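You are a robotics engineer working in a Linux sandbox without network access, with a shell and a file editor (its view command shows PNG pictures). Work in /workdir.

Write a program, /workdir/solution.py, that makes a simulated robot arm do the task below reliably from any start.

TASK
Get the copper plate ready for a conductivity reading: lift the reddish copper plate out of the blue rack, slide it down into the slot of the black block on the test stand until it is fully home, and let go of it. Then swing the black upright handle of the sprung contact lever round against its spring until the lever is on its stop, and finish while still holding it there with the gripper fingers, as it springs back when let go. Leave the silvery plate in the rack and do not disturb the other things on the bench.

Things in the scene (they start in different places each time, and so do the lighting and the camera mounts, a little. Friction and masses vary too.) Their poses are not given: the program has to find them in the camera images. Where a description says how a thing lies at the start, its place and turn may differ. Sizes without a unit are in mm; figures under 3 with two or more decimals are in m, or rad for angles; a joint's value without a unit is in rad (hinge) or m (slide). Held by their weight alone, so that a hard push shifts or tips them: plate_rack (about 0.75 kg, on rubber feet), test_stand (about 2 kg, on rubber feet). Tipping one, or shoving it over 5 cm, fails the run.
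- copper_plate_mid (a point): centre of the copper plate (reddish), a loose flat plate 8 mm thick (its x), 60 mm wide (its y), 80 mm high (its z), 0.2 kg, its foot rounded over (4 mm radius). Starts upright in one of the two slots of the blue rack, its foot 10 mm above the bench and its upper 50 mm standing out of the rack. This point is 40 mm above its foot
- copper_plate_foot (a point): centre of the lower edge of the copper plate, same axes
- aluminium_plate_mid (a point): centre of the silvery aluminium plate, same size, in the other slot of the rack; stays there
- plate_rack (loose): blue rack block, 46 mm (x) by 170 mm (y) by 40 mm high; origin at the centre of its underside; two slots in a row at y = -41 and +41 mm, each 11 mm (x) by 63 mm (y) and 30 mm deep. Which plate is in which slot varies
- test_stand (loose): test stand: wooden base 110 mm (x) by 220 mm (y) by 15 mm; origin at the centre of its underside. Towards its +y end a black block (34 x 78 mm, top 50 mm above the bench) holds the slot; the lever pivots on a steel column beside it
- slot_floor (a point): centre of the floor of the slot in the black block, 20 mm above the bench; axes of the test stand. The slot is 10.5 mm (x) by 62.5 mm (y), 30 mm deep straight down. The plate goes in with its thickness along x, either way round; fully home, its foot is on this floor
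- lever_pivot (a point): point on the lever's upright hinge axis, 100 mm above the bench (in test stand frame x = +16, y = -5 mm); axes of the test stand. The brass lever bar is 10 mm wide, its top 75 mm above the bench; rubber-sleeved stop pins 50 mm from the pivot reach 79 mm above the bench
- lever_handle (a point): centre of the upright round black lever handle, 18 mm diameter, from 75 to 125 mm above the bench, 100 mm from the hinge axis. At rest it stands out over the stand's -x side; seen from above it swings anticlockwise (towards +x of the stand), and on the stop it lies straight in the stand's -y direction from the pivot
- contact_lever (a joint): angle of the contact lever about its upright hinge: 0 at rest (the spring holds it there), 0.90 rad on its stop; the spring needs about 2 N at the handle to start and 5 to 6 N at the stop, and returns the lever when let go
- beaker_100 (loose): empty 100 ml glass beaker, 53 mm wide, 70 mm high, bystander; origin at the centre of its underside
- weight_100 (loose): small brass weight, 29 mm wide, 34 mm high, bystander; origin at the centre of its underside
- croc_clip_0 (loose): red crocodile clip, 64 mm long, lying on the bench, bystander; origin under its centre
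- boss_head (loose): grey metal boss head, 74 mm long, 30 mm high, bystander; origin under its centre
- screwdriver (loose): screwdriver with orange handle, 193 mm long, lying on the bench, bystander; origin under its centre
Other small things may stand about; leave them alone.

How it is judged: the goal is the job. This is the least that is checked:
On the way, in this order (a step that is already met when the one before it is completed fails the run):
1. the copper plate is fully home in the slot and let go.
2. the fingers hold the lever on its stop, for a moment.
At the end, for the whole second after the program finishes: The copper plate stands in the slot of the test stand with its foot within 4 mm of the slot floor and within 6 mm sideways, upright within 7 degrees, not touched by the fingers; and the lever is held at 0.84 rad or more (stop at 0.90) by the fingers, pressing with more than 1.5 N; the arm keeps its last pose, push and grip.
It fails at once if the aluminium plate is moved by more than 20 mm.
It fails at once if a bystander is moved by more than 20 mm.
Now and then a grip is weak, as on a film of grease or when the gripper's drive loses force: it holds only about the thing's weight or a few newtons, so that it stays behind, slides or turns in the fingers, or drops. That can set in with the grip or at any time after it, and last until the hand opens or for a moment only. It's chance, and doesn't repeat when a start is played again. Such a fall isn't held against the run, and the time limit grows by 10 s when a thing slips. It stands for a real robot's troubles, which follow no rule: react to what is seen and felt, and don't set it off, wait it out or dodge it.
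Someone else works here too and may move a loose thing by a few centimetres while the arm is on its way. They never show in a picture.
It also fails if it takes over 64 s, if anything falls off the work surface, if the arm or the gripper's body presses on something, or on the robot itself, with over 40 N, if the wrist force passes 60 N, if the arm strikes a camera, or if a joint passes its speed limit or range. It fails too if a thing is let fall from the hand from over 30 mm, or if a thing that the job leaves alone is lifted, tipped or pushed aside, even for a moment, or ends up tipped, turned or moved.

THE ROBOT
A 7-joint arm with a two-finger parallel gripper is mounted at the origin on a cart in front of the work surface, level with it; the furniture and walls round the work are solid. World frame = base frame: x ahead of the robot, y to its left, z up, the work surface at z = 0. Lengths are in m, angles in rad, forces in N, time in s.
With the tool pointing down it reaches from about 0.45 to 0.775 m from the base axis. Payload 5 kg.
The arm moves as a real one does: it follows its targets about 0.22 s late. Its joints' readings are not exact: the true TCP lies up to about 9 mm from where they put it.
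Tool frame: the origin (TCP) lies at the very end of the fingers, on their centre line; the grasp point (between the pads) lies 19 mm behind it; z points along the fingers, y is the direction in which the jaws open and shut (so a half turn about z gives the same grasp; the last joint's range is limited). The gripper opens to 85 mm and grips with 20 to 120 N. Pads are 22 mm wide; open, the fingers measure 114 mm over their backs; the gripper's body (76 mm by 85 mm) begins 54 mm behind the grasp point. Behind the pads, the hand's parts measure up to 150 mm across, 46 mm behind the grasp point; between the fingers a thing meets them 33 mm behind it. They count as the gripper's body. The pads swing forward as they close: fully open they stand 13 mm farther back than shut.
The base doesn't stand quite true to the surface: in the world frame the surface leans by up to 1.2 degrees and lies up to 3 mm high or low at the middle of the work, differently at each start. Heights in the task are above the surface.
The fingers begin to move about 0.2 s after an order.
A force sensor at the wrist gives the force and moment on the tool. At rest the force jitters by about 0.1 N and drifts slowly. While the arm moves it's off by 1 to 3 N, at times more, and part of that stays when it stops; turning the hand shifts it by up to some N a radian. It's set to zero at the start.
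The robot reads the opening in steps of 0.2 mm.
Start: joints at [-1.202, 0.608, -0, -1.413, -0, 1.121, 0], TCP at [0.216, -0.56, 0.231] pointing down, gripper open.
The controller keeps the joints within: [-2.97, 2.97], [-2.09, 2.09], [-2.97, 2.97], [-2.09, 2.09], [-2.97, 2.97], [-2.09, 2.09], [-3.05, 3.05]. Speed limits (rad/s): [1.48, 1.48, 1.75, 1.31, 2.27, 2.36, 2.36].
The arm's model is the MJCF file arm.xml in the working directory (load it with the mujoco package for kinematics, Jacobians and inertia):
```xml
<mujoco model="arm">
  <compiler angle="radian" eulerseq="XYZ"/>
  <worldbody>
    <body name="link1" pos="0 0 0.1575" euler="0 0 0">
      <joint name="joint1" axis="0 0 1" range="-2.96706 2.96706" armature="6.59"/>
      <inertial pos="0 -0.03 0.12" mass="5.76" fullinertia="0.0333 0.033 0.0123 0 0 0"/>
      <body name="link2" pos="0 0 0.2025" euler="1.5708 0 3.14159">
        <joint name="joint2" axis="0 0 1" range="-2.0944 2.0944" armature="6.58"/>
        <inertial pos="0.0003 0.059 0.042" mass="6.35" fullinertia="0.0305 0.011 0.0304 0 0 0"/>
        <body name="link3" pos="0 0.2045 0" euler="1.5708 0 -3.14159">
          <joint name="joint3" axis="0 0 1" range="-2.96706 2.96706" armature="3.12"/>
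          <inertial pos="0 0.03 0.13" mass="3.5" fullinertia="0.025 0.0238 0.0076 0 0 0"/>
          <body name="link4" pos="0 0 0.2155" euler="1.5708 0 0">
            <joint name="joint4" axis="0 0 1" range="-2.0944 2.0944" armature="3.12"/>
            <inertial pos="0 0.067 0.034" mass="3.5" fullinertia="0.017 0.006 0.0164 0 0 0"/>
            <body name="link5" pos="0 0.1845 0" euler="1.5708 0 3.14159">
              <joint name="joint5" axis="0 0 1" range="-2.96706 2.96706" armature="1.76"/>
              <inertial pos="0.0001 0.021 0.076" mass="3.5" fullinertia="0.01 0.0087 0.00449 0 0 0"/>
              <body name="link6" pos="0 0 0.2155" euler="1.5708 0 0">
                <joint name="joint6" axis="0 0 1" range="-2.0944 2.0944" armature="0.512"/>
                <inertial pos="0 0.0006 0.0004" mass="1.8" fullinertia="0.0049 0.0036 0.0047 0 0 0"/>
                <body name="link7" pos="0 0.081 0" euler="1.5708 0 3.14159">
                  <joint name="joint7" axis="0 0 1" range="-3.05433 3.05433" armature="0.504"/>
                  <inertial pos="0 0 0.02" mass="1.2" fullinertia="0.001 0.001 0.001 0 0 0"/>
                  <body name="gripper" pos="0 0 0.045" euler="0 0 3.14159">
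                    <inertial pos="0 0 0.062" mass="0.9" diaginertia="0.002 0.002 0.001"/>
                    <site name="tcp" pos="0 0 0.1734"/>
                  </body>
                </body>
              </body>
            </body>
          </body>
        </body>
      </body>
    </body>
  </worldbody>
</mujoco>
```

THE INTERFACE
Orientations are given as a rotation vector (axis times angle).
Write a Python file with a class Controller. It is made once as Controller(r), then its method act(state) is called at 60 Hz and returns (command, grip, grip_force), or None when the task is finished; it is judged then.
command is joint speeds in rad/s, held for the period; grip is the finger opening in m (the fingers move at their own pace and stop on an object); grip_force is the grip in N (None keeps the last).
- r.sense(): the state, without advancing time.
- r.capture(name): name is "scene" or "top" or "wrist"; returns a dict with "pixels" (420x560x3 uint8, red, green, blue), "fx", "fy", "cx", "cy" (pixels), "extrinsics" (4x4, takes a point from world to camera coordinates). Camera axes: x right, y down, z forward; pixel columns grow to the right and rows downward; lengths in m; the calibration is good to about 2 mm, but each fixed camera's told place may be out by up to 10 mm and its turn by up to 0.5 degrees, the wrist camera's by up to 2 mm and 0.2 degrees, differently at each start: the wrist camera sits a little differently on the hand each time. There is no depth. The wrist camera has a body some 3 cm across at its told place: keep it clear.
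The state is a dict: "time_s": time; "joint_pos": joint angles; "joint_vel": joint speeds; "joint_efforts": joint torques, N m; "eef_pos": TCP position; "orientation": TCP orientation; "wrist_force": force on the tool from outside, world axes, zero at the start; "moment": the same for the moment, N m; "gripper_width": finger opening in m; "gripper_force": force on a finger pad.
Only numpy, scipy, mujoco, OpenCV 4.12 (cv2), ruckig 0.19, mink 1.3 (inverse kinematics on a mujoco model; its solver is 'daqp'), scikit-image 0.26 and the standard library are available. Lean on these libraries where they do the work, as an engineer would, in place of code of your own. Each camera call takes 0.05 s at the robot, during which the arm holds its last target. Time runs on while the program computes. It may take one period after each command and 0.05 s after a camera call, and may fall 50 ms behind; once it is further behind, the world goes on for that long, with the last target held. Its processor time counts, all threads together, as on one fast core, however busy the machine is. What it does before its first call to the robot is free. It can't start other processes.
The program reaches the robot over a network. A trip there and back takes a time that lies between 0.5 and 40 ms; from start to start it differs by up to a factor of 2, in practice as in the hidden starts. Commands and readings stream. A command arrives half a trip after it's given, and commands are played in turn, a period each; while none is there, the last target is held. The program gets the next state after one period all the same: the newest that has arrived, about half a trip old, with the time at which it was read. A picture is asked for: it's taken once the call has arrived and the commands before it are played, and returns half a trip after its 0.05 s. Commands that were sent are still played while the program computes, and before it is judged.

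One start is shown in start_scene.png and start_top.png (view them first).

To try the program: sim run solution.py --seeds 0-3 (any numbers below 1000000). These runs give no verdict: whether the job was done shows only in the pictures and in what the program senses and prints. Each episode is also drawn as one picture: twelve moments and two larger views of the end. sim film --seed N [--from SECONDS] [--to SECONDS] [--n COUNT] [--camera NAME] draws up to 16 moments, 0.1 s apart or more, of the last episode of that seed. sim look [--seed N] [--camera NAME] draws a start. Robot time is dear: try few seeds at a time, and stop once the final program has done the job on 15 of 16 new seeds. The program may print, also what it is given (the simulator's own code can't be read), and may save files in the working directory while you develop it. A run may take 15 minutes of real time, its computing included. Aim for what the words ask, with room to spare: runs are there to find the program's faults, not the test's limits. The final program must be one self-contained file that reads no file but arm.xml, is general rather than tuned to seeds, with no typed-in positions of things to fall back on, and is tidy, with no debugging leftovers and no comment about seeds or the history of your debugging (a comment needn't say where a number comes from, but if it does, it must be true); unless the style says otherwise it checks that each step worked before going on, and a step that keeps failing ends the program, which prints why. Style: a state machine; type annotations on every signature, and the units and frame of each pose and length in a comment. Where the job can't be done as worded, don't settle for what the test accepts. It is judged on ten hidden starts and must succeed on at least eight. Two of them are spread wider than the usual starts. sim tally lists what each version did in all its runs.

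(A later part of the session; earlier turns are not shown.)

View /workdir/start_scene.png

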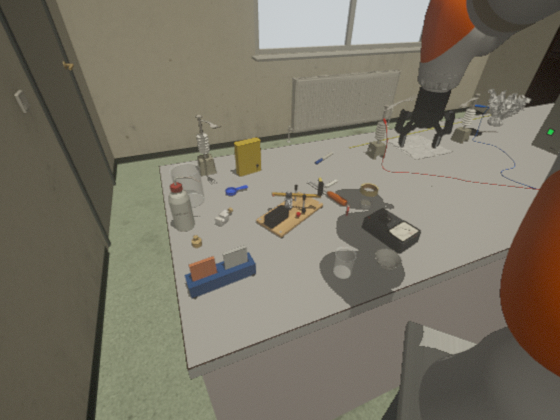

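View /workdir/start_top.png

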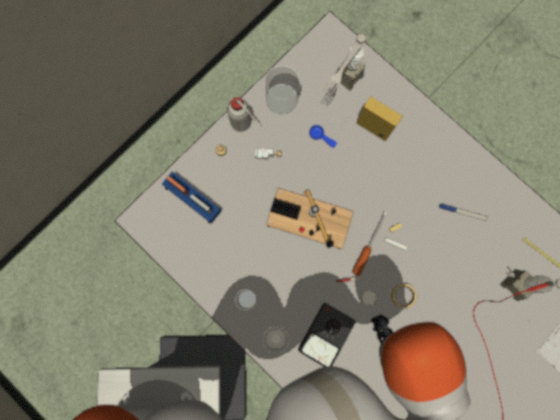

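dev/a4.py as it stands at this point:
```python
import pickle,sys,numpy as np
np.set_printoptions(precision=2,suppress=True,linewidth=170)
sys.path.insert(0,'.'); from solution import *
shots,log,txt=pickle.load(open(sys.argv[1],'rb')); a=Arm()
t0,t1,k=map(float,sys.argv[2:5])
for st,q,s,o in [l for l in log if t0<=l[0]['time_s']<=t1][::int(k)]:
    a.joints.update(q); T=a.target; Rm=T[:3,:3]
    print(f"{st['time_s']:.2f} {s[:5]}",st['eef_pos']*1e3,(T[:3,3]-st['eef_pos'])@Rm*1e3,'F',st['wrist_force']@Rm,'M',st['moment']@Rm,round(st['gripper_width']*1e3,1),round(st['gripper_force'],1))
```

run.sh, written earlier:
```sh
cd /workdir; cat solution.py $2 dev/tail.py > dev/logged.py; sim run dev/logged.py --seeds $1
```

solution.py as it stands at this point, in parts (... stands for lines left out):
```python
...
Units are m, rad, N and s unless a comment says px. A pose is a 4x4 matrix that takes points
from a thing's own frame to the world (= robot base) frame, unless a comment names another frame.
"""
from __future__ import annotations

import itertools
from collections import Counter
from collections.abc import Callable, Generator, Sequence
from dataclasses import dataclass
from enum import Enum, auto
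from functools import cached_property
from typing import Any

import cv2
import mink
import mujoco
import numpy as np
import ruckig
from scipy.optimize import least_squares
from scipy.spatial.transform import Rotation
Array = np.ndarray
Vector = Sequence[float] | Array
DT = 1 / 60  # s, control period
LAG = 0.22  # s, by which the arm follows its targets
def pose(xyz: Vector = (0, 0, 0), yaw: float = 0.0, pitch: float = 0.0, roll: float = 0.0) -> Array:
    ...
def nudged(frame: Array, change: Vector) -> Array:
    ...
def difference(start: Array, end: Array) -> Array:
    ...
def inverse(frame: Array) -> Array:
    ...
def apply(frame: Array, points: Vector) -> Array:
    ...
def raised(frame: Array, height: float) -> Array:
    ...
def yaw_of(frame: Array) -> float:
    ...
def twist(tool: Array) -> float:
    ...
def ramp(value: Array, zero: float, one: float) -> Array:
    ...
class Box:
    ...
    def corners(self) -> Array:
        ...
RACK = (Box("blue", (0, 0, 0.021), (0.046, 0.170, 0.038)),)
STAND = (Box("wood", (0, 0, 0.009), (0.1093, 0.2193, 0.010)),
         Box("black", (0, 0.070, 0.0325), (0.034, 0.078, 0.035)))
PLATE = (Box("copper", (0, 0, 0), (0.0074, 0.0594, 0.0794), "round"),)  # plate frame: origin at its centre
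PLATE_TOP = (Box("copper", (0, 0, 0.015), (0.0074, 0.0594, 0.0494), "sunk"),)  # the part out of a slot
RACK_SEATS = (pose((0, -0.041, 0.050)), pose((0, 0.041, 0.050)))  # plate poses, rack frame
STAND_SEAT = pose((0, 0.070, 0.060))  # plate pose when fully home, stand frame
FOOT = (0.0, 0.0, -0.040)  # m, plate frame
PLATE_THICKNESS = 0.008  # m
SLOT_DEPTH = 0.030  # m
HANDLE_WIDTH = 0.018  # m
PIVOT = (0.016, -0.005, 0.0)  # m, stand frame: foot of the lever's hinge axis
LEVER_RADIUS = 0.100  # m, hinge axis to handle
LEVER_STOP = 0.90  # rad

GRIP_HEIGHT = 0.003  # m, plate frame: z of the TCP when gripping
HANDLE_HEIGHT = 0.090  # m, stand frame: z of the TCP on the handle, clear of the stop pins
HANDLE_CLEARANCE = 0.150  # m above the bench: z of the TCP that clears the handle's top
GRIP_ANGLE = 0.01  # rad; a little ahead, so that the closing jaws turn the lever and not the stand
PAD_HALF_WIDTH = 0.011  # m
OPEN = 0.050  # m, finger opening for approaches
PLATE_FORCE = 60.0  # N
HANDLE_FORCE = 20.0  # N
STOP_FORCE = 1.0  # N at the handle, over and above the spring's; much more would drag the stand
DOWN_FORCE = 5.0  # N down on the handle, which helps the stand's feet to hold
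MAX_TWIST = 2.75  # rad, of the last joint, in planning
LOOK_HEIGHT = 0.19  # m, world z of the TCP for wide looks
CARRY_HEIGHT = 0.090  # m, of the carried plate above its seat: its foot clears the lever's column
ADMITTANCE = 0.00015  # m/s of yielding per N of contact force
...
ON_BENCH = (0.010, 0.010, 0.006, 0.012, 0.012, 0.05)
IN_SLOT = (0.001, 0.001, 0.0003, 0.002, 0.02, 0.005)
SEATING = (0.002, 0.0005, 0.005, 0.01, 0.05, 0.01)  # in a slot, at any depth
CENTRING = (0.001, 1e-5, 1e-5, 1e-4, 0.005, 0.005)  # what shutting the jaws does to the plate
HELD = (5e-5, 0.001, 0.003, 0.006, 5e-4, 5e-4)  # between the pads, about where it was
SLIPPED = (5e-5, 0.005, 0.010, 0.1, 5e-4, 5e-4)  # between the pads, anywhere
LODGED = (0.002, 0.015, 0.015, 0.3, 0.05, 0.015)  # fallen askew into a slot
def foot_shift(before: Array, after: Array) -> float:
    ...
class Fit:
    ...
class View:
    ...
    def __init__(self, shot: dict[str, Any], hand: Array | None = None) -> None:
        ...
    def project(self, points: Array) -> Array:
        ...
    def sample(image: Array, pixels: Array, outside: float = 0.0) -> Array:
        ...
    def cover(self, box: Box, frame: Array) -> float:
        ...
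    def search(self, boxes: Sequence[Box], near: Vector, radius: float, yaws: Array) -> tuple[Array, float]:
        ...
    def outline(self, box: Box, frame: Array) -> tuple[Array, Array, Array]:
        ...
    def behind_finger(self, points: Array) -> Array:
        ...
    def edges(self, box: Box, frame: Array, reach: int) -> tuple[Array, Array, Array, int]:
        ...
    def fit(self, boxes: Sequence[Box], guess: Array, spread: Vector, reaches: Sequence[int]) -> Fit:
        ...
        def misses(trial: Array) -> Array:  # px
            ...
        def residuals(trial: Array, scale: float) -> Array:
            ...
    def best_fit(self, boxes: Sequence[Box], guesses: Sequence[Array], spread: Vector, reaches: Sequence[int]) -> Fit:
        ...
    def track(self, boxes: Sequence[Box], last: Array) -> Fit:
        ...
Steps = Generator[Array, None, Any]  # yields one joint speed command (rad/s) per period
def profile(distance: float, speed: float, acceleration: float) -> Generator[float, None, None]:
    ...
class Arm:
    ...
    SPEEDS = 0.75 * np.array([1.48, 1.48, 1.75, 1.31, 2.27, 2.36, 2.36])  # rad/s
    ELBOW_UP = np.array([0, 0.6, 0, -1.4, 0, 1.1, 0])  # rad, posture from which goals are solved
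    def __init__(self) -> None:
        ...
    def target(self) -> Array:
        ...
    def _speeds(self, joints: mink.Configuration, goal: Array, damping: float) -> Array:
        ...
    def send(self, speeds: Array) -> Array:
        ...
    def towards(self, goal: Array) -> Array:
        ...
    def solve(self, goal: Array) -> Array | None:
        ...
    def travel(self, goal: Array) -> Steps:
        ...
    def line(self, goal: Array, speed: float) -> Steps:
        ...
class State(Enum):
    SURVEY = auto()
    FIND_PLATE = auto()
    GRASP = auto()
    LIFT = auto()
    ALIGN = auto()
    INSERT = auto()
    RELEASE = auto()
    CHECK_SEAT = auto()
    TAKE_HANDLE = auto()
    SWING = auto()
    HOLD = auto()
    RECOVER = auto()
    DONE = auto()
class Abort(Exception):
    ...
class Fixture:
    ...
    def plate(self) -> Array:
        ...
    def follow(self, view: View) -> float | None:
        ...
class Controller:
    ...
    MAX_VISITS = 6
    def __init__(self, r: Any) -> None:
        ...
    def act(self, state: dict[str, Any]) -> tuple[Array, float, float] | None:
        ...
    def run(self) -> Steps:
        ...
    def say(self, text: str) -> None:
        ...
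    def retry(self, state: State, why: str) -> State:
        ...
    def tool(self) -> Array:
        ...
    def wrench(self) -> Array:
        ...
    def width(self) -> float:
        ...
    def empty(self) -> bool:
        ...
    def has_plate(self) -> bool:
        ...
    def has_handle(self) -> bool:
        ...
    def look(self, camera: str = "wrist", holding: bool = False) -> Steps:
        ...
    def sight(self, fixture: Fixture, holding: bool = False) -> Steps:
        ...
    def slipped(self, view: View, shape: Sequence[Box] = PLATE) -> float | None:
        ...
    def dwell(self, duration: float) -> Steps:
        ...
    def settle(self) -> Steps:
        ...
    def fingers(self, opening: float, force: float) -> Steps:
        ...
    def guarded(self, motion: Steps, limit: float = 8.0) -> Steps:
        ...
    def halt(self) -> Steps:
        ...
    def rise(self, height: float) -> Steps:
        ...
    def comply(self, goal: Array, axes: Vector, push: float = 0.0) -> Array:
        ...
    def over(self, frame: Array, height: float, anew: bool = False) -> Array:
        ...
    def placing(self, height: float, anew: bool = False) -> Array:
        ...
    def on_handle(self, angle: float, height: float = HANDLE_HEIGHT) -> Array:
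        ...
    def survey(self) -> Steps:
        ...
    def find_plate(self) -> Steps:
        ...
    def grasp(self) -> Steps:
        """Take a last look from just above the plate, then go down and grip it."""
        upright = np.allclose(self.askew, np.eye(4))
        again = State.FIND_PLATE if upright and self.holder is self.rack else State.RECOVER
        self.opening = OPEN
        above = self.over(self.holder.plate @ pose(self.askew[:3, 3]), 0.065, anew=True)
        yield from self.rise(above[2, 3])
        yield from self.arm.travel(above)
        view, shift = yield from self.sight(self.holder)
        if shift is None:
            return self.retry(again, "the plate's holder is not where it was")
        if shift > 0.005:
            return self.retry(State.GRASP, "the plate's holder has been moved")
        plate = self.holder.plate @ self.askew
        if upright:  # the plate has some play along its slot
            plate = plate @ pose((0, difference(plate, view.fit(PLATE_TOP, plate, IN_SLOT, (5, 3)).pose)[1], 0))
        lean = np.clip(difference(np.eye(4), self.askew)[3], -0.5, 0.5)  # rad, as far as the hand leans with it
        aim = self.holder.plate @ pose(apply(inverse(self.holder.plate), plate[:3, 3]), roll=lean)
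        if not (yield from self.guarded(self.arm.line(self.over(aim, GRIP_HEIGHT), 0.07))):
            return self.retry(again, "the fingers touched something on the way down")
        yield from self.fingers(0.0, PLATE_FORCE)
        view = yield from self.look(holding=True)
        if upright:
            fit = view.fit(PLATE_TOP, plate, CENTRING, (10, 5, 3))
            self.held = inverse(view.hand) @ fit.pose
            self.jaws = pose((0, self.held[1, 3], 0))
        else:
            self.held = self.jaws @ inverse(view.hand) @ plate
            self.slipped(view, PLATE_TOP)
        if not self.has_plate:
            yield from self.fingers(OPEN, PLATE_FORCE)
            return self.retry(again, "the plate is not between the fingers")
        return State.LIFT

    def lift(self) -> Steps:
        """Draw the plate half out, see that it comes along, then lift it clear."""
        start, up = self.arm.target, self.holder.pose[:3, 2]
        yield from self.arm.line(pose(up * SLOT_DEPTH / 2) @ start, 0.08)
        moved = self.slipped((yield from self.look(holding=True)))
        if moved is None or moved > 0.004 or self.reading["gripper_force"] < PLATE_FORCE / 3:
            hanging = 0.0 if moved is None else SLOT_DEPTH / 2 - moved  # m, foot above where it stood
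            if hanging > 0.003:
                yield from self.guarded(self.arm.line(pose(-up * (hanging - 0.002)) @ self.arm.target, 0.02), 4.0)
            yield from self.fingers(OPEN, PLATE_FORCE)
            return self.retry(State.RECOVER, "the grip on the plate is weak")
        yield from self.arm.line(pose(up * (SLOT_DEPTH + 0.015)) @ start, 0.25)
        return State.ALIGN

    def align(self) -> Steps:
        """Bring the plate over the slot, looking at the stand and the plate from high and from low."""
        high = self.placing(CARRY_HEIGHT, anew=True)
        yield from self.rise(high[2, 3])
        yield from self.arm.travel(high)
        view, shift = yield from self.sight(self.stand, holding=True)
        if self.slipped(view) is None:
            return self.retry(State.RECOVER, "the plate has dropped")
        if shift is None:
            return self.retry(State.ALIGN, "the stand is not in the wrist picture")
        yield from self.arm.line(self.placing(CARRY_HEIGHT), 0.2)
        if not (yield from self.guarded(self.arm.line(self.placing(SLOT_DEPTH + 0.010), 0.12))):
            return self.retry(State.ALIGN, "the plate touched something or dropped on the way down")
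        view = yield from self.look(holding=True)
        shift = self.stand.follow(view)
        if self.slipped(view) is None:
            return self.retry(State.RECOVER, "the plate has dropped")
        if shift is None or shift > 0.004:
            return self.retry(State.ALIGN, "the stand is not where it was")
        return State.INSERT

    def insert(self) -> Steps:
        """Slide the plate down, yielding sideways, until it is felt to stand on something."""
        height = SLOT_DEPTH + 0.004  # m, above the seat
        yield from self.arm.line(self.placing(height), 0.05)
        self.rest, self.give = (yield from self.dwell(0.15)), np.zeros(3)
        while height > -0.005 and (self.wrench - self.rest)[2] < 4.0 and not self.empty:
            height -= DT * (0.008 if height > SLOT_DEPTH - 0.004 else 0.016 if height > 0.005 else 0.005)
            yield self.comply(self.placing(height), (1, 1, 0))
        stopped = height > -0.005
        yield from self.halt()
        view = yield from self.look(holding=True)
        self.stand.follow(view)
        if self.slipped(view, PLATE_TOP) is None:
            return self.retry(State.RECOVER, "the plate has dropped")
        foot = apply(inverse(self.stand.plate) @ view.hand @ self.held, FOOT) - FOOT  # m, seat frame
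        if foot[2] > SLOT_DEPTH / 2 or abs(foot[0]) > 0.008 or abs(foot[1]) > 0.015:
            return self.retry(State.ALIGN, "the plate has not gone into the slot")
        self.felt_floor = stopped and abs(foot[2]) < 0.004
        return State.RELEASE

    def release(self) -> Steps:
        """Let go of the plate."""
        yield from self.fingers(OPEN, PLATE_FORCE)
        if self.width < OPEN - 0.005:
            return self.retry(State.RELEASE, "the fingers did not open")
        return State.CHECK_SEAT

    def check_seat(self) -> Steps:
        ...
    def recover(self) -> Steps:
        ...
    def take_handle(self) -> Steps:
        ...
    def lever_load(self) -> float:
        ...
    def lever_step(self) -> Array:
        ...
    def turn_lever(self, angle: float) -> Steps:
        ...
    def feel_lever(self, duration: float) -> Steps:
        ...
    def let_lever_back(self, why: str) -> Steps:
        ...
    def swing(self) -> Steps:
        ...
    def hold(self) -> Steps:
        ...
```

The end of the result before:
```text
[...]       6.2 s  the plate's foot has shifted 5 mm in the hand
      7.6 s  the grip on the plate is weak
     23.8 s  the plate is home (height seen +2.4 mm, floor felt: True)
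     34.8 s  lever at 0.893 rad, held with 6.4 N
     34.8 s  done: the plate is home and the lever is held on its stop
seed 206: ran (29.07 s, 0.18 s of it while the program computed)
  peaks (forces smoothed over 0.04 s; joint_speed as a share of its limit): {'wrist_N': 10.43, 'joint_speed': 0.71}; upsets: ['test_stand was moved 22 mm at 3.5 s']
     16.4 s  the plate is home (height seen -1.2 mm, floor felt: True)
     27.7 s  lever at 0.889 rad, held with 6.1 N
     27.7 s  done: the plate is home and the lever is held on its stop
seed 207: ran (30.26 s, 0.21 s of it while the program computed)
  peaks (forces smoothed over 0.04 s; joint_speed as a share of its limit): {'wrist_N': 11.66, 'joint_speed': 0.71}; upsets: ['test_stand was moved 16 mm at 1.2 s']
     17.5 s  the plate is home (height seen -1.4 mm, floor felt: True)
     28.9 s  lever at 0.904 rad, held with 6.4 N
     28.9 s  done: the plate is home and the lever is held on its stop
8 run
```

```bash
cd /workdir; sed -n '1,25p' out3.txt; grep -A28 'seed 203: ran' out3.txt; sim film --seed 200 --from 5 --to 14 --n 12 --camera wrist; sim film --seed 203 --from 7 --to 10 --n 12 --camera wrist;  sim film --seed 204 --from 7 --to 10 --n 12 --camera wrist
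```

```text
seed 200: ran (35.91 s, 0.23 s of it while the program computed)
  peaks (forces smoothed over 0.04 s; joint_speed as a share of its limit): {'wrist_N': 8.74, 'joint_speed': 0.71}
  printed:
      0.0 s  SURVEY
      0.0 s  FIND_PLATE
      2.8 s  GRASP
      6.0 s  LIFT
      6.7 s  the plate's foot has shifted 3 mm in the hand
      7.3 s  ALIGN
     10.8 s  INSERT
     12.6 s  the plate has not gone into the slot
     12.6 s  ALIGN
     15.1 s  INSERT
     17.0 s  the plate has not gone into the slot
     17.0 s  ALIGN
     19.5 s  INSERT
     21.4 s  the plate has not gone into the slot
     21.4 s  ALIGN
     23.9 s  INSERT
     25.7 s  the plate has not gone into the slot
     25.7 s  ALIGN
     28.2 s  INSERT
     30.1 s  the plate has not gone into the slot
     30.1 s  ALIGN
     32.6 s  INSERT
seed 203: ran (39.23 s, 0.36 s of it while the program computed)
  peaks (forces smoothed over 0.04 s; joint_speed as a share of its limit): {'wrist_N': 10.91, 'joint_speed': 0.71}; upsets: ['test_stand was moved 23 mm at 8.5 s']
  printed:
      0.0 s  SURVEY
      0.0 s  FIND_PLATE
      2.4 s  GRASP
      5.5 s  LIFT
      6.9 s  ALIGN
      8.9 s  the plate has dropped
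      8.9 s  RECOVER
     12.1 s  GRASP
     15.6 s  LIFT
     16.9 s  ALIGN
     20.2 s  INSERT
     24.1 s  RELEASE
     24.8 s  CHECK_SEAT
     26.4 s  the plate is home (height seen +1.9 mm, floor felt: True)
     26.4 s  TAKE_HANDLE
     31.2 s  SWING
     36.3 s  HOLD
     37.9 s  lever at 0.887 rad, held with 6.0 N
     37.9 s  done: the plate is home and the lever is held on its stop
seed 204: ran (38.82 s, 0.28 s of it while the program computed)
  peaks (forces smoothed over 0.04 s; joint_speed as a share of its limit): {'wrist_N': 11.33, 'joint_speed': 0.71}
  printed:
      0.0 s  SURVEY
      0.0 s  FIND_PLATE
      2.5 s  GRASP
      5.5 s  LIFT
picture: /workdir/pics/part_1_200.png
picture: /workdir/pics/part_2_203.png
picture: /workdir/pics/part_3_204.png
```

View /workdir/pics/part_1_200.png

View /workdir/pics/part_2_203.png

View /workdir/pics/part_3_204.png

```bash
cd /workdir; sed -i 's/import Callable, Generator/import Generator/' solution.py; bash dev/run.sh 200 | head -24
```

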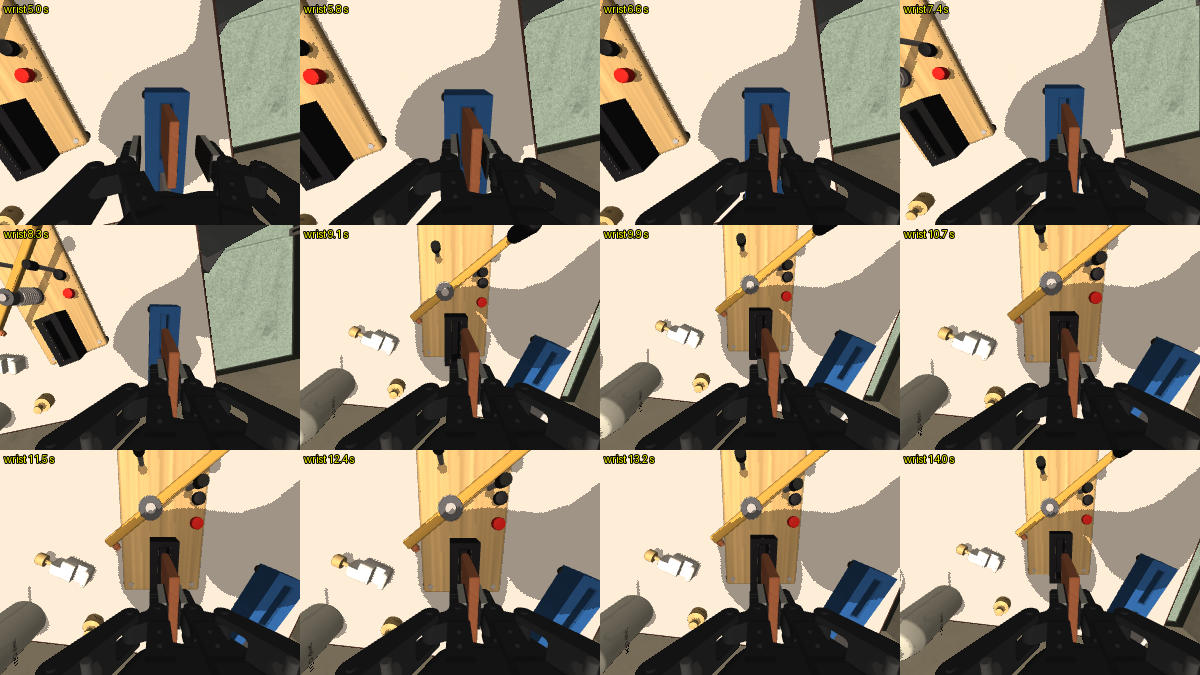

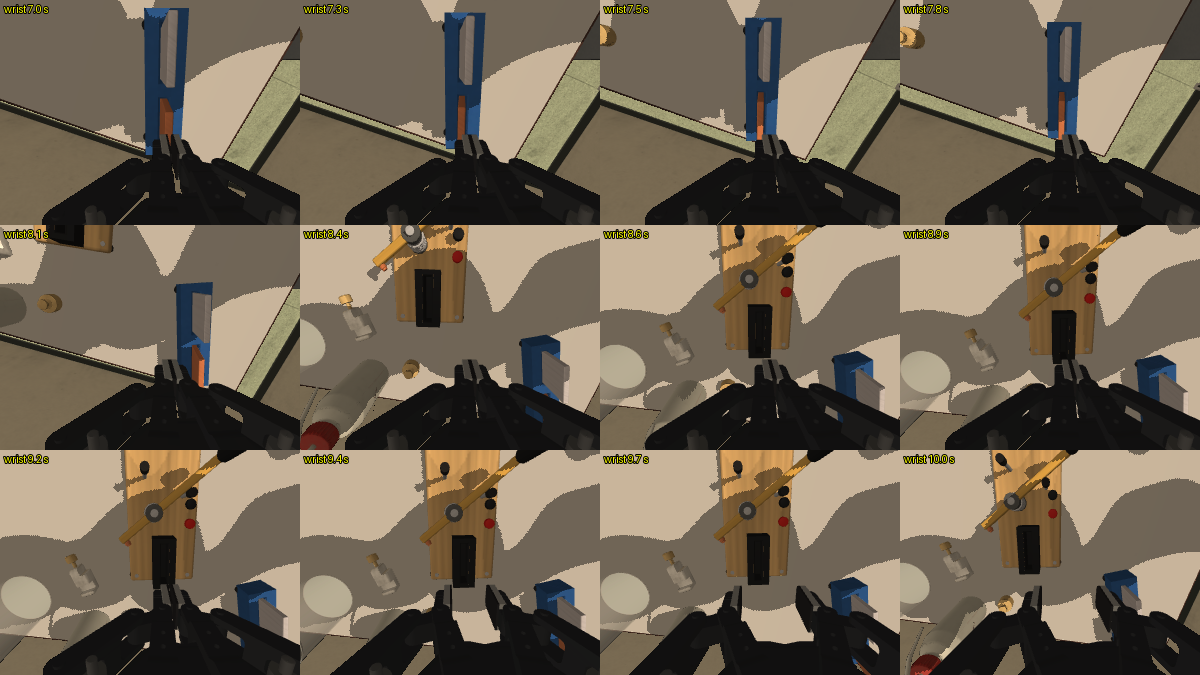

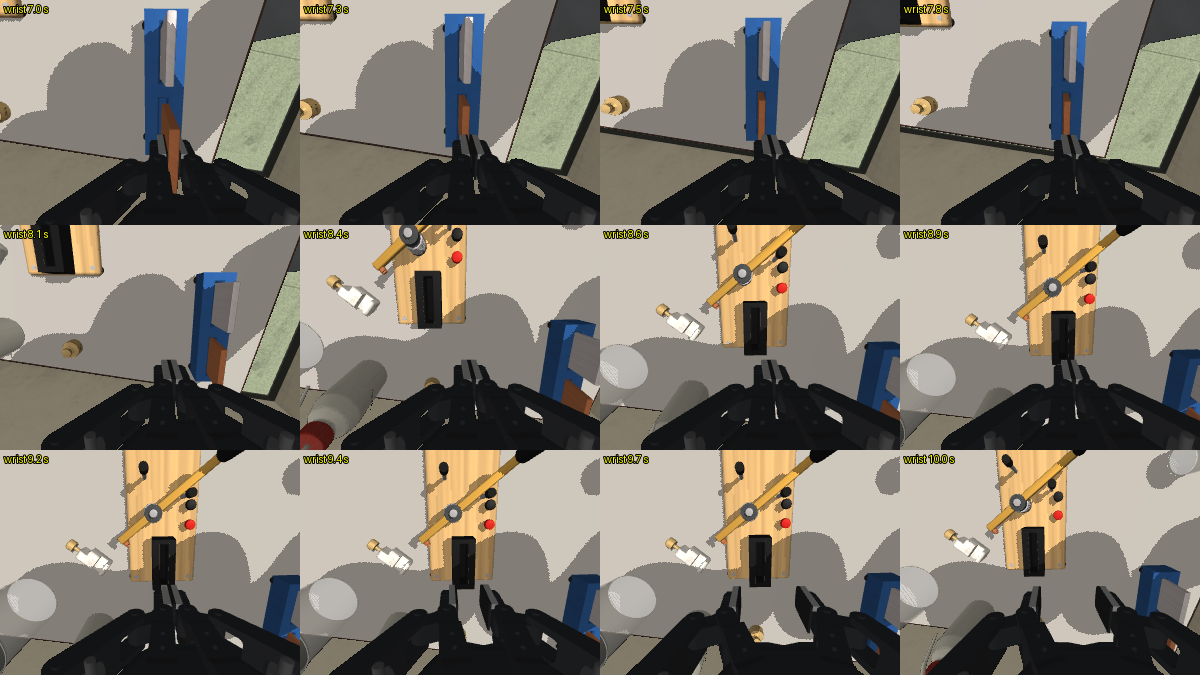

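```text
seed 200: ran (29.6 s, 0.23 s of it while the program computed)
  peaks (forces smoothed over 0.04 s; joint_speed as a share of its limit): {'wrist_N': 11.75, 'joint_speed': 0.71}
  printed:
      0.0 s  SURVEY
      0.0 s  FIND_PLATE
      2.7 s  GRASP
      5.9 s  LIFT
      7.3 s  ALIGN
     10.7 s  INSERT
     14.7 s  RELEASE
     15.4 s  CHECK_SEAT
     17.0 s  the plate is home (height seen +0.9 mm, floor felt: True)
     17.0 s  TAKE_HANDLE
     21.8 s  SWING
     26.6 s  HOLD
     28.2 s  lever at 0.888 rad, held with 6.4 N
     28.2 s  done: the plate is home and the lever is held on its stop
    saved data/r_2601_220439.pkl
seed 200 drawn, picture: /workdir/pics/film_39_200.png
1 run
```

```bash
cd /workdir; python - <<'E'
s=open('solution.py').read()
def rep(a,b):
    global s
    assert s.count(a)==1,(a,s.count(a)); s=s.replace(a,b)
rep("moved is None or moved > 0.004 or","moved is None or moved > 0.002 or")
rep('''        yield from self.arm.line(pose(up * (SLOT_DEPTH + 0.015)) @ start, 0.25)
''','''        yield from self.arm.line(pose(up * (CARRY_HEIGHT + 0.010)) @ start, 0.25)
        if self.empty:
            return self.retry(State.RECOVER, "the plate has dropped")
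''')
rep("yield from self.rise(high[2, 3])","yield from self.rise(high[2, 3] - 0.008)")
i=s.index("    def insert("); j=s.index("        view = yield from self.look(holding=True)\n        self.stand.follow(view)\n")
s=s[:i]+'''    def slide_down(self, height: float) -> Steps:
        """Lower the plate from a height (m) above its seat, yielding sideways, until it meets something.

        Returns the height at which it was stopped, or None if nothing stopped it.
        """
        while height > -0.005 and not self.empty:
            height -= DT * (0.008 if height > SLOT_DEPTH - 0.006 else 0.016 if height > 0.005 else 0.005)
            yield self.comply(self.placing(height), (1, 1, 0))
            if (self.wrench - self.rest)[2] > 4.0:
                yield from self.halt()
                return apply(inverse(self.stand.plate), (self.tool @ self.held)[:3, 3])[2]
        return None

    def off_rim(self, load: Array) -> Array:
        """A step (m, tool frame) that frees a plate caught on the slot's rim, from the load (N, N m, world)."""
        plate = self.tool @ self.held
        force, moment = load[:3], load[3:]
        moment = moment + np.cross(apply(self.tool, FORCE_SENSOR) - apply(plate, FOOT), force)  # about the foot
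        across, along = force @ plate[:3, 0], force @ plate[:3, 1]  # N, pushes on the rounded foot
        contact = moment @ plate[:3, 0] / max(force[2], 1.0)  # m, plate frame: y at which the foot stands
        if abs(across) > max(0.4, abs(along)) or abs(contact) < 0.015:
            direction = np.sign(across) * plate[:3, 0]
        else:
            direction = -np.sign(contact) * plate[:3, 1]
        return 0.0014 * direction @ self.tool[:3, :3]

    def insert(self) -> Steps:
        """Slide the plate down to the slot's floor, stepping aside whenever it is felt to catch on the rim."""
        height = SLOT_DEPTH + 0.004  # m, above the seat
        yield from self.arm.line(self.placing(height), 0.05)
        self.rest, self.give = (yield from self.dwell(0.15)), np.zeros(3)
        for _ in range(6):
            stop = yield from self.slide_down(height)
            if stop is None or stop < SLOT_DEPTH / 2:
                break
            self.say("the plate has caught on the rim")
            self.give += self.off_rim((yield from self.dwell(0.1)) - self.rest)
            height = stop + 0.002
            yield from self.arm.line(self.arm.target @ pose((0, 0, -0.002)), 0.03)
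            yield from self.arm.line(self.placing(height) @ pose(self.give), 0.03)
            yield from self.settle()
'''+s[j:]
rep("self.felt_floor = stopped and","self.felt_floor = stop is not None and")
rep("PAD_HALF_WIDTH = 0.011  # m\n","PAD_HALF_WIDTH = 0.011  # m\nFORCE_SENSOR = (0.0, 0.0, -0.1734)  # m, tool frame: the flange, about which moments are read\n")
open('solution.py','w').write(s)
E
cat > dev/aim.py <<'E'

_B0=Controller
class Controller(_B0):
    def off_rim(s,load):
        o=super().off_rim(load); T=s.tool; P=T@s.held
        m=load[3:]+np.cross(apply(T,FORCE_SENSOR)-apply(P,FOOT),load[:3])
        print('   F',load[:3]@T[:3,:3],'contact',round(m@P[:3,0]/load[2]*1e3),'step',o*1e3,'give',s.give*1e3); return o
    def insert(s):
        good=s.held.copy()
        for e in ((.0025,0),(-.004,0),(0,.003),(0,-.0045),(.003,.003)):
            s.held=pose((*e,0))@good; print('ERR',e)
            r=yield from super().insert(); print('  ->',r,s.felt_floor,s.give*1e3,s.reading['time_s'])
            yield from s.arm.line(s.arm.target@pose((0,0,-.036)),.1)
        raise Abort('test over')
E
bash dev/run.sh 200 dev/aim.py
```

```text
seed 200: ran (49.01 s, 0.46 s of it while the program computed)
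  peaks (forces smoothed over 0.04 s; joint_speed as a share of its limit): {'wrist_N': 8.56, 'joint_speed': 0.71}
  printed:
      0.0 s  SURVEY
      0.0 s  FIND_PLATE
      2.8 s  GRASP
      6.0 s  LIFT
      7.6 s  ALIGN
     10.3 s  INSERT
    ERR (0.0025, 0)
     11.9 s  the plate has caught on the rim
       F [ 4.7955 -0.2702 -3.4615] contact 19 step [-1.4     0.0049 -0.    ] give [0.0165 0.     0.    ]
     12.7 s  the plate has caught on the rim
       F [ 2.1676  0.2987 -5.7377] contact -17 step [ 1.4    -0.0049  0.    ] give [-1.3769  0.0049 -0.    ]
     13.9 s  the plate has caught on the rim
       F [ 4.8567 -0.102  -3.5939] contact 14 step [-0.0049 -1.4    -0.0037] give [ 0.034  0.    -0.   ]
     15.0 s  the plate has caught on the rim
       F [ 4.6588  0.4792 -3.9225] contact 17 step [-1.4     0.0049 -0.    ] give [ 0.0546 -1.4    -0.0037]
     15.8 s  the plate has caught on the rim
       F [ 2.1078  0.4279 -6.3646] contact -18 step [ 1.4    -0.0049  0.    ] give [-1.3376 -1.3951 -0.0037]
     17.0 s  the plate has caught on the rim
       F [ 4.3459  0.3702 -3.59  ] contact 25 step [-1.4     0.0049 -0.    ] give [ 0.0759 -1.4    -0.0037]
     17.5 s  the plate's foot has shifted 2 mm in the hand
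     17.5 s  the plate has not gone into the slot
      -> State.ALIGN False [-1.324  -1.3951 -0.0037] 17.5083
    ERR (-0.004, 0)
     20.3 s  the plate has caught on the rim
       F [-4.9634  0.064  -5.4578] contact -5 step [0.0049 1.4    0.0037] give [-0.1144 -0.0002  0.    ]
     21.5 s  the plate has caught on the rim
       F [-4.686  -0.4188 -5.1377] contact 5 step [-0.0049 -1.4    -0.0037] give [-0.2691  1.3991  0.0037]
     22.6 s  the plate has caught on the rim
       F [-4.7924 -0.2918 -0.771 ] contact -165 step [ 1.4    -0.0049  0.    ] give [-0.3855 -0.0009 -0.    ]
     23.4 s  the plate has caught on the rim
       F [-5.6334 -0.1158 -3.9768] contact -15 step [ 1.4    -0.0049  0.    ] give [ 0.924  -0.0057  0.    ]
     24.3 s  the plate has caught on the rim
       F [-1.9771  0.1664 -5.9011] contact 21 step [-1.4     0.0049 -0.    ] give [ 2.3082 -0.0106  0.    ]
     25.3 s  the plate has caught on the rim
       F [-2.7604 -0.3893 -2.6649] contact -17 step [ 1.4    -0.0049  0.    ] give [ 0.9063 -0.0057  0.    ]
     25.9 s  the plate has not gone into the slot
      -> State.ALIGN False [ 2.3063 -0.0106  0.    ] 25.875
    ERR (0, 0.003)
     28.4 s  the plate has caught on the rim
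       F [-0.4668  4.6737 -4.4584] contact 34 step [0.0049 1.4    0.0037] give [-0.0022  0.0101  0.    ]
     32.2 s  the plate's foot has shifted 16 mm in the hand
      -> State.RELEASE False [-0.0097  1.7465  0.0037] 32.175
    ERR (0, -0.0045)
     34.0 s  the plate has caught on the rim
       F [-0.1885 -1.2065 -7.1751] contact 32 step [-0.0049 -1.4    -0.0037] give [-0.0002  0.      0.    ]
     35.3 s  the plate has caught on the rim
       F [-0.0227 -3.2166 -4.1368] contact 20 step [-0.0049 -1.4    -0.0037] give [-0.0051 -1.4049 -0.0037]
     39.2 s  the plate's foot has shifted 25 mm in the hand
     39.2 s  the plate has not gone into the slot
      -> State.ALIGN False [-0.0118 -3.4002 -0.0073] 39.1583
    ERR (0.003, 0.003)
     41.2 s  the plate has caught on the rim
       F [ 0.9937  3.4096 -7.3782] contact -7 step [0.0049 1.4    0.0037] give [0.     0.0011 0.    ]
     42.4 s  the plate has caught on the rim
       F [ 1.7236  0.0299 -5.7711] contact -28 step [ 1.4    -0.0049  0.    ] give [0.0049 1.401  0.0037]
     43.8 s  the plate has caught on the rim
       F [ 5.3433  1.0513 -5.3118] contact 0 step [0.0049 1.4    0.0037] give [1.5385 1.3962 0.0037]
     44.9 s  the plate has caught on the rim
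       F [ 5.2312 -0.4454  1.2845] contact -176 step [-1.4     0.0049 -0.    ] give [1.6809 2.7962 0.0073]
     45.7 s  the plate has caught on the rim
       F [ 7.2977 -0.0625 -2.9687] contact 59 step [-1.4     0.0049 -0.    ] give [0.4084 2.801  0.0073]
     46.4 s  the plate has caught on the rim
       F [ 2.4646  0.153  -6.2335] contact -17 step [ 1.4    -0.0049  0.    ] give [-0.9682  2.8059  0.0073]
     46.9 s  the plate's foot has shifted 19 mm in the hand
     46.9 s  the plate has not gone into the slot
      -> State.ALIGN False [0.4318 2.801  0.0073] 46.9167
     47.6 s  gave up in INSERT: test over
    saved data/r_2638_221456.pkl
seed 200 drawn, picture: /workdir/pics/film_40_200.png
1 run
```

```bash
cd /workdir; python dev/a4.py data/r_2638_221456.pkl 11.2 13.9 3 | cut -c1-130
```

```text
11.21 INSER [ 597.47 -166.27  101.2 ] [-0.04 -0.06  1.65] F [-0.09  0.19  1.67] M [-0.03 -0.01 -0.  ] 7.2 60.1
11.26 INSER [ 597.49 -166.26  100.82] [-0.02 -0.06  1.68] F [0.21 0.18 1.78] M [-0.02 -0.02 -0.02] 7.2 60.1
11.31 INSER [ 597.49 -166.26  100.43] [-0.02 -0.07  1.69] F [-0.01  0.09  1.82] M [-0.02 -0.   -0.01] 7.2 60.1
11.36 INSER [ 597.5  -166.25  100.05] [-0.   -0.08  1.71] F [0.27 0.56 1.86] M [-0.02 -0.02 -0.  ] 7.2 60.1
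11.41 INSER [ 597.49 -166.29   99.64] [-0.04 -0.08  1.7 ] F [0.37 0.39 1.34] M [-0.02 -0.01 -0.01] 7.2 60.1
11.46 INSER [ 597.53 -166.28   99.26] [-0.02 -0.07  1.72] F [0.2  0.33 1.61] M [-0.03 -0.01 -0.01] 7.2 60.1
11.51 INSER [ 597.54 -166.28   98.87] [-0.01 -0.07  1.72] F [-0.    0.07  1.67] M [-0.03 -0.01 -0.01] 7.2 60.1
11.56 INSER [ 597.55 -166.28   98.46] [-0.   -0.08  1.72] F [-0.03  0.2   1.84] M [-0.02 -0.01 -0.01] 7.2 60.1
11.61 INSER [ 597.56 -166.29   98.07] [-0.   -0.07  1.73] F [0.25 0.21 1.72] M [-0.02 -0.01 -0.  ] 7.2 60.1
11.66 INSER [ 597.56 -166.32   97.67] [-0.03 -0.07  1.73] F [0.51 0.3  1.53] M [-0.02  0.   -0.01] 7.2 60.1
11.71 INSER [ 597.59 -166.33   97.28] [-0.02 -0.06  1.73] F [0.76 0.2  0.46] M [-0.03  0.09 -0.  ] 7.2 60.1
11.76 INSER [ 597.58 -166.38   96.91] [-0.06 -0.05  1.76] F [ 1.37 -0.02 -0.97] M [-0.04  0.22 -0.  ] 7.2 60.2
11.81 INSER [ 597.6  -166.43   96.55] [-0.09 -0.01  1.8 ] F [ 2.15 -0.26 -1.18] M [-0.04  0.39 -0.01] 7.2 60.3
11.86 INSER [ 597.58 -166.52   96.16] [-0.02 -0.02 -0.15] F [ 3.42  0.   -1.96] M [-0.04  0.75 -0.02] 7.2 60.5
11.91 INSER [ 597.52 -166.64   95.81] [-0.15 -0.   -0.51] F [ 5.35 -0.34 -2.37] M [-0.01  1.11 -0.01] 7.2 60.6
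11.96 INSER [ 597.45 -166.74   95.76] [-0.28  0.01 -0.55] F [ 4.97 -0.13 -1.31] M [-0.01  1.1  -0.01] 7.2 60.6
12.01 INSER [ 597.4  -166.76   95.83] [-0.32 -0.03 -0.48] F [ 4.58  0.03 -0.11] M [-0.02  1.09 -0.02] 7.2 60.5
12.06 INSER [ 597.39 -166.78   95.94] [-0.35 -0.02 -0.71] F [ 4.22 -0.14  0.34] M [-0.    1.03 -0.02] 7.2 60.5
12.11 INSER [ 597.38 -166.77   96.03] [-0.34 -0.03 -1.51] F [ 3.84 -0.03  0.07] M [-0.01  0.93 -0.02] 7.2 60.5
12.16 INSER [ 597.39 -166.75   96.18] [-0.33 -0.03 -2.04] F [ 3.44 -0.17  0.84] M [-0.01  0.82 -0.01] 7.2 60.4
12.21 INSER [ 597.38 -166.68   96.45] [-0.28 -0.07 -1.86] F [2.31 0.15 0.92] M [-0.05  0.52 -0.02] 7.2 60.4
12.26 INSER [ 597.42 -166.59   96.87] [-0.31 -0.07 -1.39] F [1.04 0.14 1.08] M [-0.03  0.18 -0.01] 7.2 60.4
12.31 INSER [ 597.51 -166.5    97.31] [-0.86 -0.03 -0.73] F [0.26 0.02 1.35] M [-0.02  0.04 -0.01] 7.2 60.4
12.36 INSER [ 597.56 -166.41   97.6 ] [-1.38 -0.02 -0.23] F [ 0.23 -0.11  1.54] M [-0.02  0.01 -0.01] 7.2 60.4
12.41 INSER [ 597.64 -166.31   97.78] [-1.36  0.   -0.03] F [0.45 0.12 1.36] M [-0.03  0.03 -0.01] 7.2 60.4
12.46 INSER [ 597.8  -166.07   97.83] [-1.07 -0.02  0.15] F [0.52 0.16 1.31] M [-0.03  0.06 -0.01] 7.2 60.4
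12.51 INSER [ 597.97 -165.81   97.82] [-0.76 -0.04  0.54] F [0.38 0.31 0.94] M [-0.04  0.1  -0.01] 7.2 60.4
12.56 INSER [ 598.12 -165.63   97.8 ] [-0.53 -0.03  0.92] F [0.85 0.15 0.49] M [-0.03  0.15 -0.01] 7.2 60.4
12.61 INSER [ 598.23 -165.53   97.69] [-0.37 -0.01  1.21] F [ 1.44  0.18 -0.75] M [-0.04  0.26 -0.01] 7.2 60.4
12.66 INSER [ 598.3  -165.49   97.53] [ 0.04  0.02 -0.05] F [ 2.04  0.28 -2.56] M [-0.08  0.38 -0.01] 7.2 60.6
12.71 INSER [ 598.33 -165.48   97.33] [ 0.06  0.04 -0.25] F [ 2.7   0.37 -4.21] M [-0.12  0.44 -0.03] 7.2 60.9
12.76 INSER [ 598.33 -165.49   97.29] [ 0.05  0.04 -0.29] F [ 2.37  0.43 -3.6 ] M [-0.14  0.37 -0.03] 7.2 60.9
12.81 INSER [ 598.3  -165.54   97.38] [-0.    0.04 -0.2 ] F [ 2.    0.48 -2.91] M [-0.13  0.34 -0.02] 7.2 60.9
12.86 INSER [ 598.27 -165.55   97.43] [-0.03  0.03 -0.49] F [ 1.9   0.34 -2.3 ] M [-0.13  0.33 -0.02] 7.2 60.9
12.91 INSER [ 598.26 -165.58   97.5 ] [-0.06  0.04 -1.31] F [ 1.83  0.35 -1.89] M [-0.1   0.3  -0.02] 7.2 60.9
12.96 INSER [ 598.24 -165.58   97.6 ] [-0.07  0.02 -1.89] F [ 1.57  0.15 -0.68] M [-0.04  0.28 -0.01] 7.2 60.8
13.01 INSER [ 598.22 -165.56   97.84] [-0.07  0.01 -1.74] F [ 0.94 -0.01  0.71] M [-0.    0.1  -0.01] 7.2 60.5
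13.06 INSER [ 598.21 -165.51   98.23] [ 0.11 -0.02 -1.32] F [0.81 0.14 1.82] M [-0.02  0.01 -0.01] 7.2 60.4
13.11 INSER [ 598.19 -165.45   98.59] [ 0.72 -0.06 -0.82] F [0.49 0.07 2.22] M [-0.02 -0.01 -0.01] 7.2 60.4
13.16 INSER [ 598.16 -165.47   98.87] [ 1.02 -0.06 -0.46] F [0.2  0.13 1.87] M [-0.03 -0.02  0.  ] 7.2 60.4
13.21 INSER [ 598.08 -165.56   99.06] [ 0.92 -0.06 -0.14] F [0.2  0.31 1.91] M [-0.02 -0.02 -0.01] 7.2 60.4
13.26 INSER [ 597.93 -165.75   99.14] [ 0.67 -0.06  0.35] F [0.3  0.37 2.32] M [-0.02  0.   -0.01] 7.2 60.4
13.31 INSER [ 597.83 -165.91   99.16] [ 0.49 -0.05  0.77] F [0.44 0.28 1.97] M [-0.02 -0.   -0.01] 7.2 60.4
13.36 INSER [ 597.73 -166.06   99.1 ] [ 0.3  -0.05  1.11] F [0.24 0.22 2.08] M [-0.02 -0.01 -0.01] 7.2 60.4
13.41 INSER [ 597.66 -166.14   98.92] [ 0.2  -0.06  1.32] F [-0.1   0.29  2.03] M [-0.03 -0.   -0.  ] 7.2 60.4
13.46 INSER [ 597.62 -166.2    98.65] [ 0.12 -0.06  1.46] F [0.38 0.13 1.64] M [-0.03 -0.02 -0.01] 7.2 60.4
13.51 INSER [ 597.59 -166.25   98.34] [ 0.07 -0.07  1.55] F [ 0.12 -0.01  1.92] M [-0.03 -0.01 -0.01] 7.2 60.4
13.56 INSER [ 597.59 -166.27   98.01] [ 0.05 -0.07  1.61] F [0.06 0.25 1.74] M [-0.02 -0.01  0.01] 7.2 60.4
13.61 INSER [ 597.58 -166.29   97.66] [ 0.02 -0.08  1.66] F [0.02 0.13 1.57] M [-0.02  0.01 -0.  ] 7.2 60.4
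13.66 INSER [ 597.6  -166.33   97.3 ] [ 0.   -0.05  1.71] F [0.44 0.04 0.33] M [-0.03  0.1  -0.  ] 7.2 60.4
13.71 INSER [ 597.6  -166.39   96.95] [-0.04 -0.02  1.75] F [ 1.11  0.01 -0.76] M [-0.05  0.22 -0.01] 7.2 60.4
13.76 INSER [ 597.61 -166.43   96.59] [-0.06 -0.    1.79] F [ 1.95 -0.01 -1.51] M [-0.01  0.42 -0.  ] 7.2 60.4
13.81 INSER [ 597.59 -166.53   96.22] [-0.03  0.02 -0.12] F [ 3.24  0.13 -2.1 ] M [-0.04  0.7  -0.01] 7.2 60.5
13.86 INSER [ 597.54 -166.64   95.87] [-0.15  0.03 -0.47] F [ 4.95 -0.03 -2.33] M [ 0.02  1.13 -0.02] 7.2 60.6
```

```bash
cd /workdir; python - <<'E'
s=open('solution.py').read()
def rep(a,b):
    global s
    assert s.count(a)==1,(a,s.count(a)); s=s.replace(a,b)
i=s.index("    def off_rim("); j=s.index("    def insert("); s=s[:i]+s[j:]
rep("FORCE_SENSOR = (0.0, 0.0, -0.1734)  # m, tool frame: the flange, about which moments are read\n","")
rep('''            self.give += self.off_rim((yield from self.dwell(0.1)) - self.rest)
''','''            # The rim pushes the rounded foot towards the slot's middle.
            push = ((yield from self.dwell(0.1)) - self.rest)[:3] * (1, 1, 0)  # N, world frame
            if np.linalg.norm(push) < 0.4:
                break
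            self.give += 0.0014 * push / np.linalg.norm(push) @ self.tool[:3, :3]
''')
i=s.index("        view = yield from self.look(holding=True)\n        self.stand.follow(view)\n"); j=s.index("    def release(")
s=s[:i]+'''        view = yield from self.look(holding=True)
        shift = self.stand.follow(view)
        self.felt_floor = stop is not None and abs(stop) < 0.004 and (shift is None or shift < 0.006)
        if self.felt_floor:
            return State.RELEASE
        if self.slipped(view, PLATE_TOP) is None:
            return self.retry(State.RECOVER, "the plate has dropped")
        foot = apply(inverse(self.stand.plate) @ view.hand @ self.held, FOOT) - FOOT  # m, seat frame
        if foot[2] > SLOT_DEPTH / 2 or abs(foot[0]) > 0.008 or abs(foot[1]) > 0.015:
            return self.retry(State.ALIGN, "the plate has not gone into the slot")
        return State.RELEASE

'''+s[j:]
rep("self.felt_floor = stop is not None and abs(stop) < 0.004 and (shift is None or shift < 0.006)","self.felt_floor = stop is not None and abs(stop) < 0.004 and shift is not None and shift < 0.006")
open('solution.py','w').write(s)
t=open('dev/aim.py').read(); i=t.index("    def off_rim"); j=t.index("    def insert"); open('dev/aim.py','w').write(t[:i]+t[j:])
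E
bash dev/run.sh 200 dev/aim.py
```

```text
seed 200: ran (44.38 s, 0.19 s of it while the program computed)
  peaks (forces smoothed over 0.04 s; joint_speed as a share of its limit): {'wrist_N': 8.03, 'joint_speed': 0.71}
  printed:
      0.0 s  SURVEY
      0.0 s  FIND_PLATE
      2.7 s  GRASP
      6.0 s  LIFT
      7.6 s  ALIGN
     10.3 s  INSERT
    ERR (0.0025, 0)
     11.9 s  the plate has caught on the rim
     13.2 s  the plate has caught on the rim
      -> State.RELEASE True [ 2.8754 -0.0254 -0.0058] 16.4333
    ERR (-0.004, 0)
     18.6 s  the plate has caught on the rim
      -> State.RELEASE True [-1.7932 -0.0924  0.012 ] 22.0333
    ERR (0, 0.003)
     24.0 s  the plate has caught on the rim
      -> State.RELEASE True [ 0.0041  1.5016 -0.0432] 27.75
    ERR (0, -0.0045)
     29.5 s  the plate has caught on the rim
     30.8 s  the plate has caught on the rim
      -> State.RELEASE True [ 0.5152 -3.4355  0.0958] 34.6083
    ERR (0.003, 0.003)
     36.6 s  the plate has caught on the rim
     37.8 s  the plate has caught on the rim
     39.2 s  the plate has caught on the rim
      -> State.RELEASE True [ 3.2695  1.535  -0.0631] 42.4083
     43.1 s  gave up in INSERT: test over
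    saved data/r_2696_222296.pkl
seed 200 drawn, picture: /workdir/pics/film_41_200.png
1 run
```

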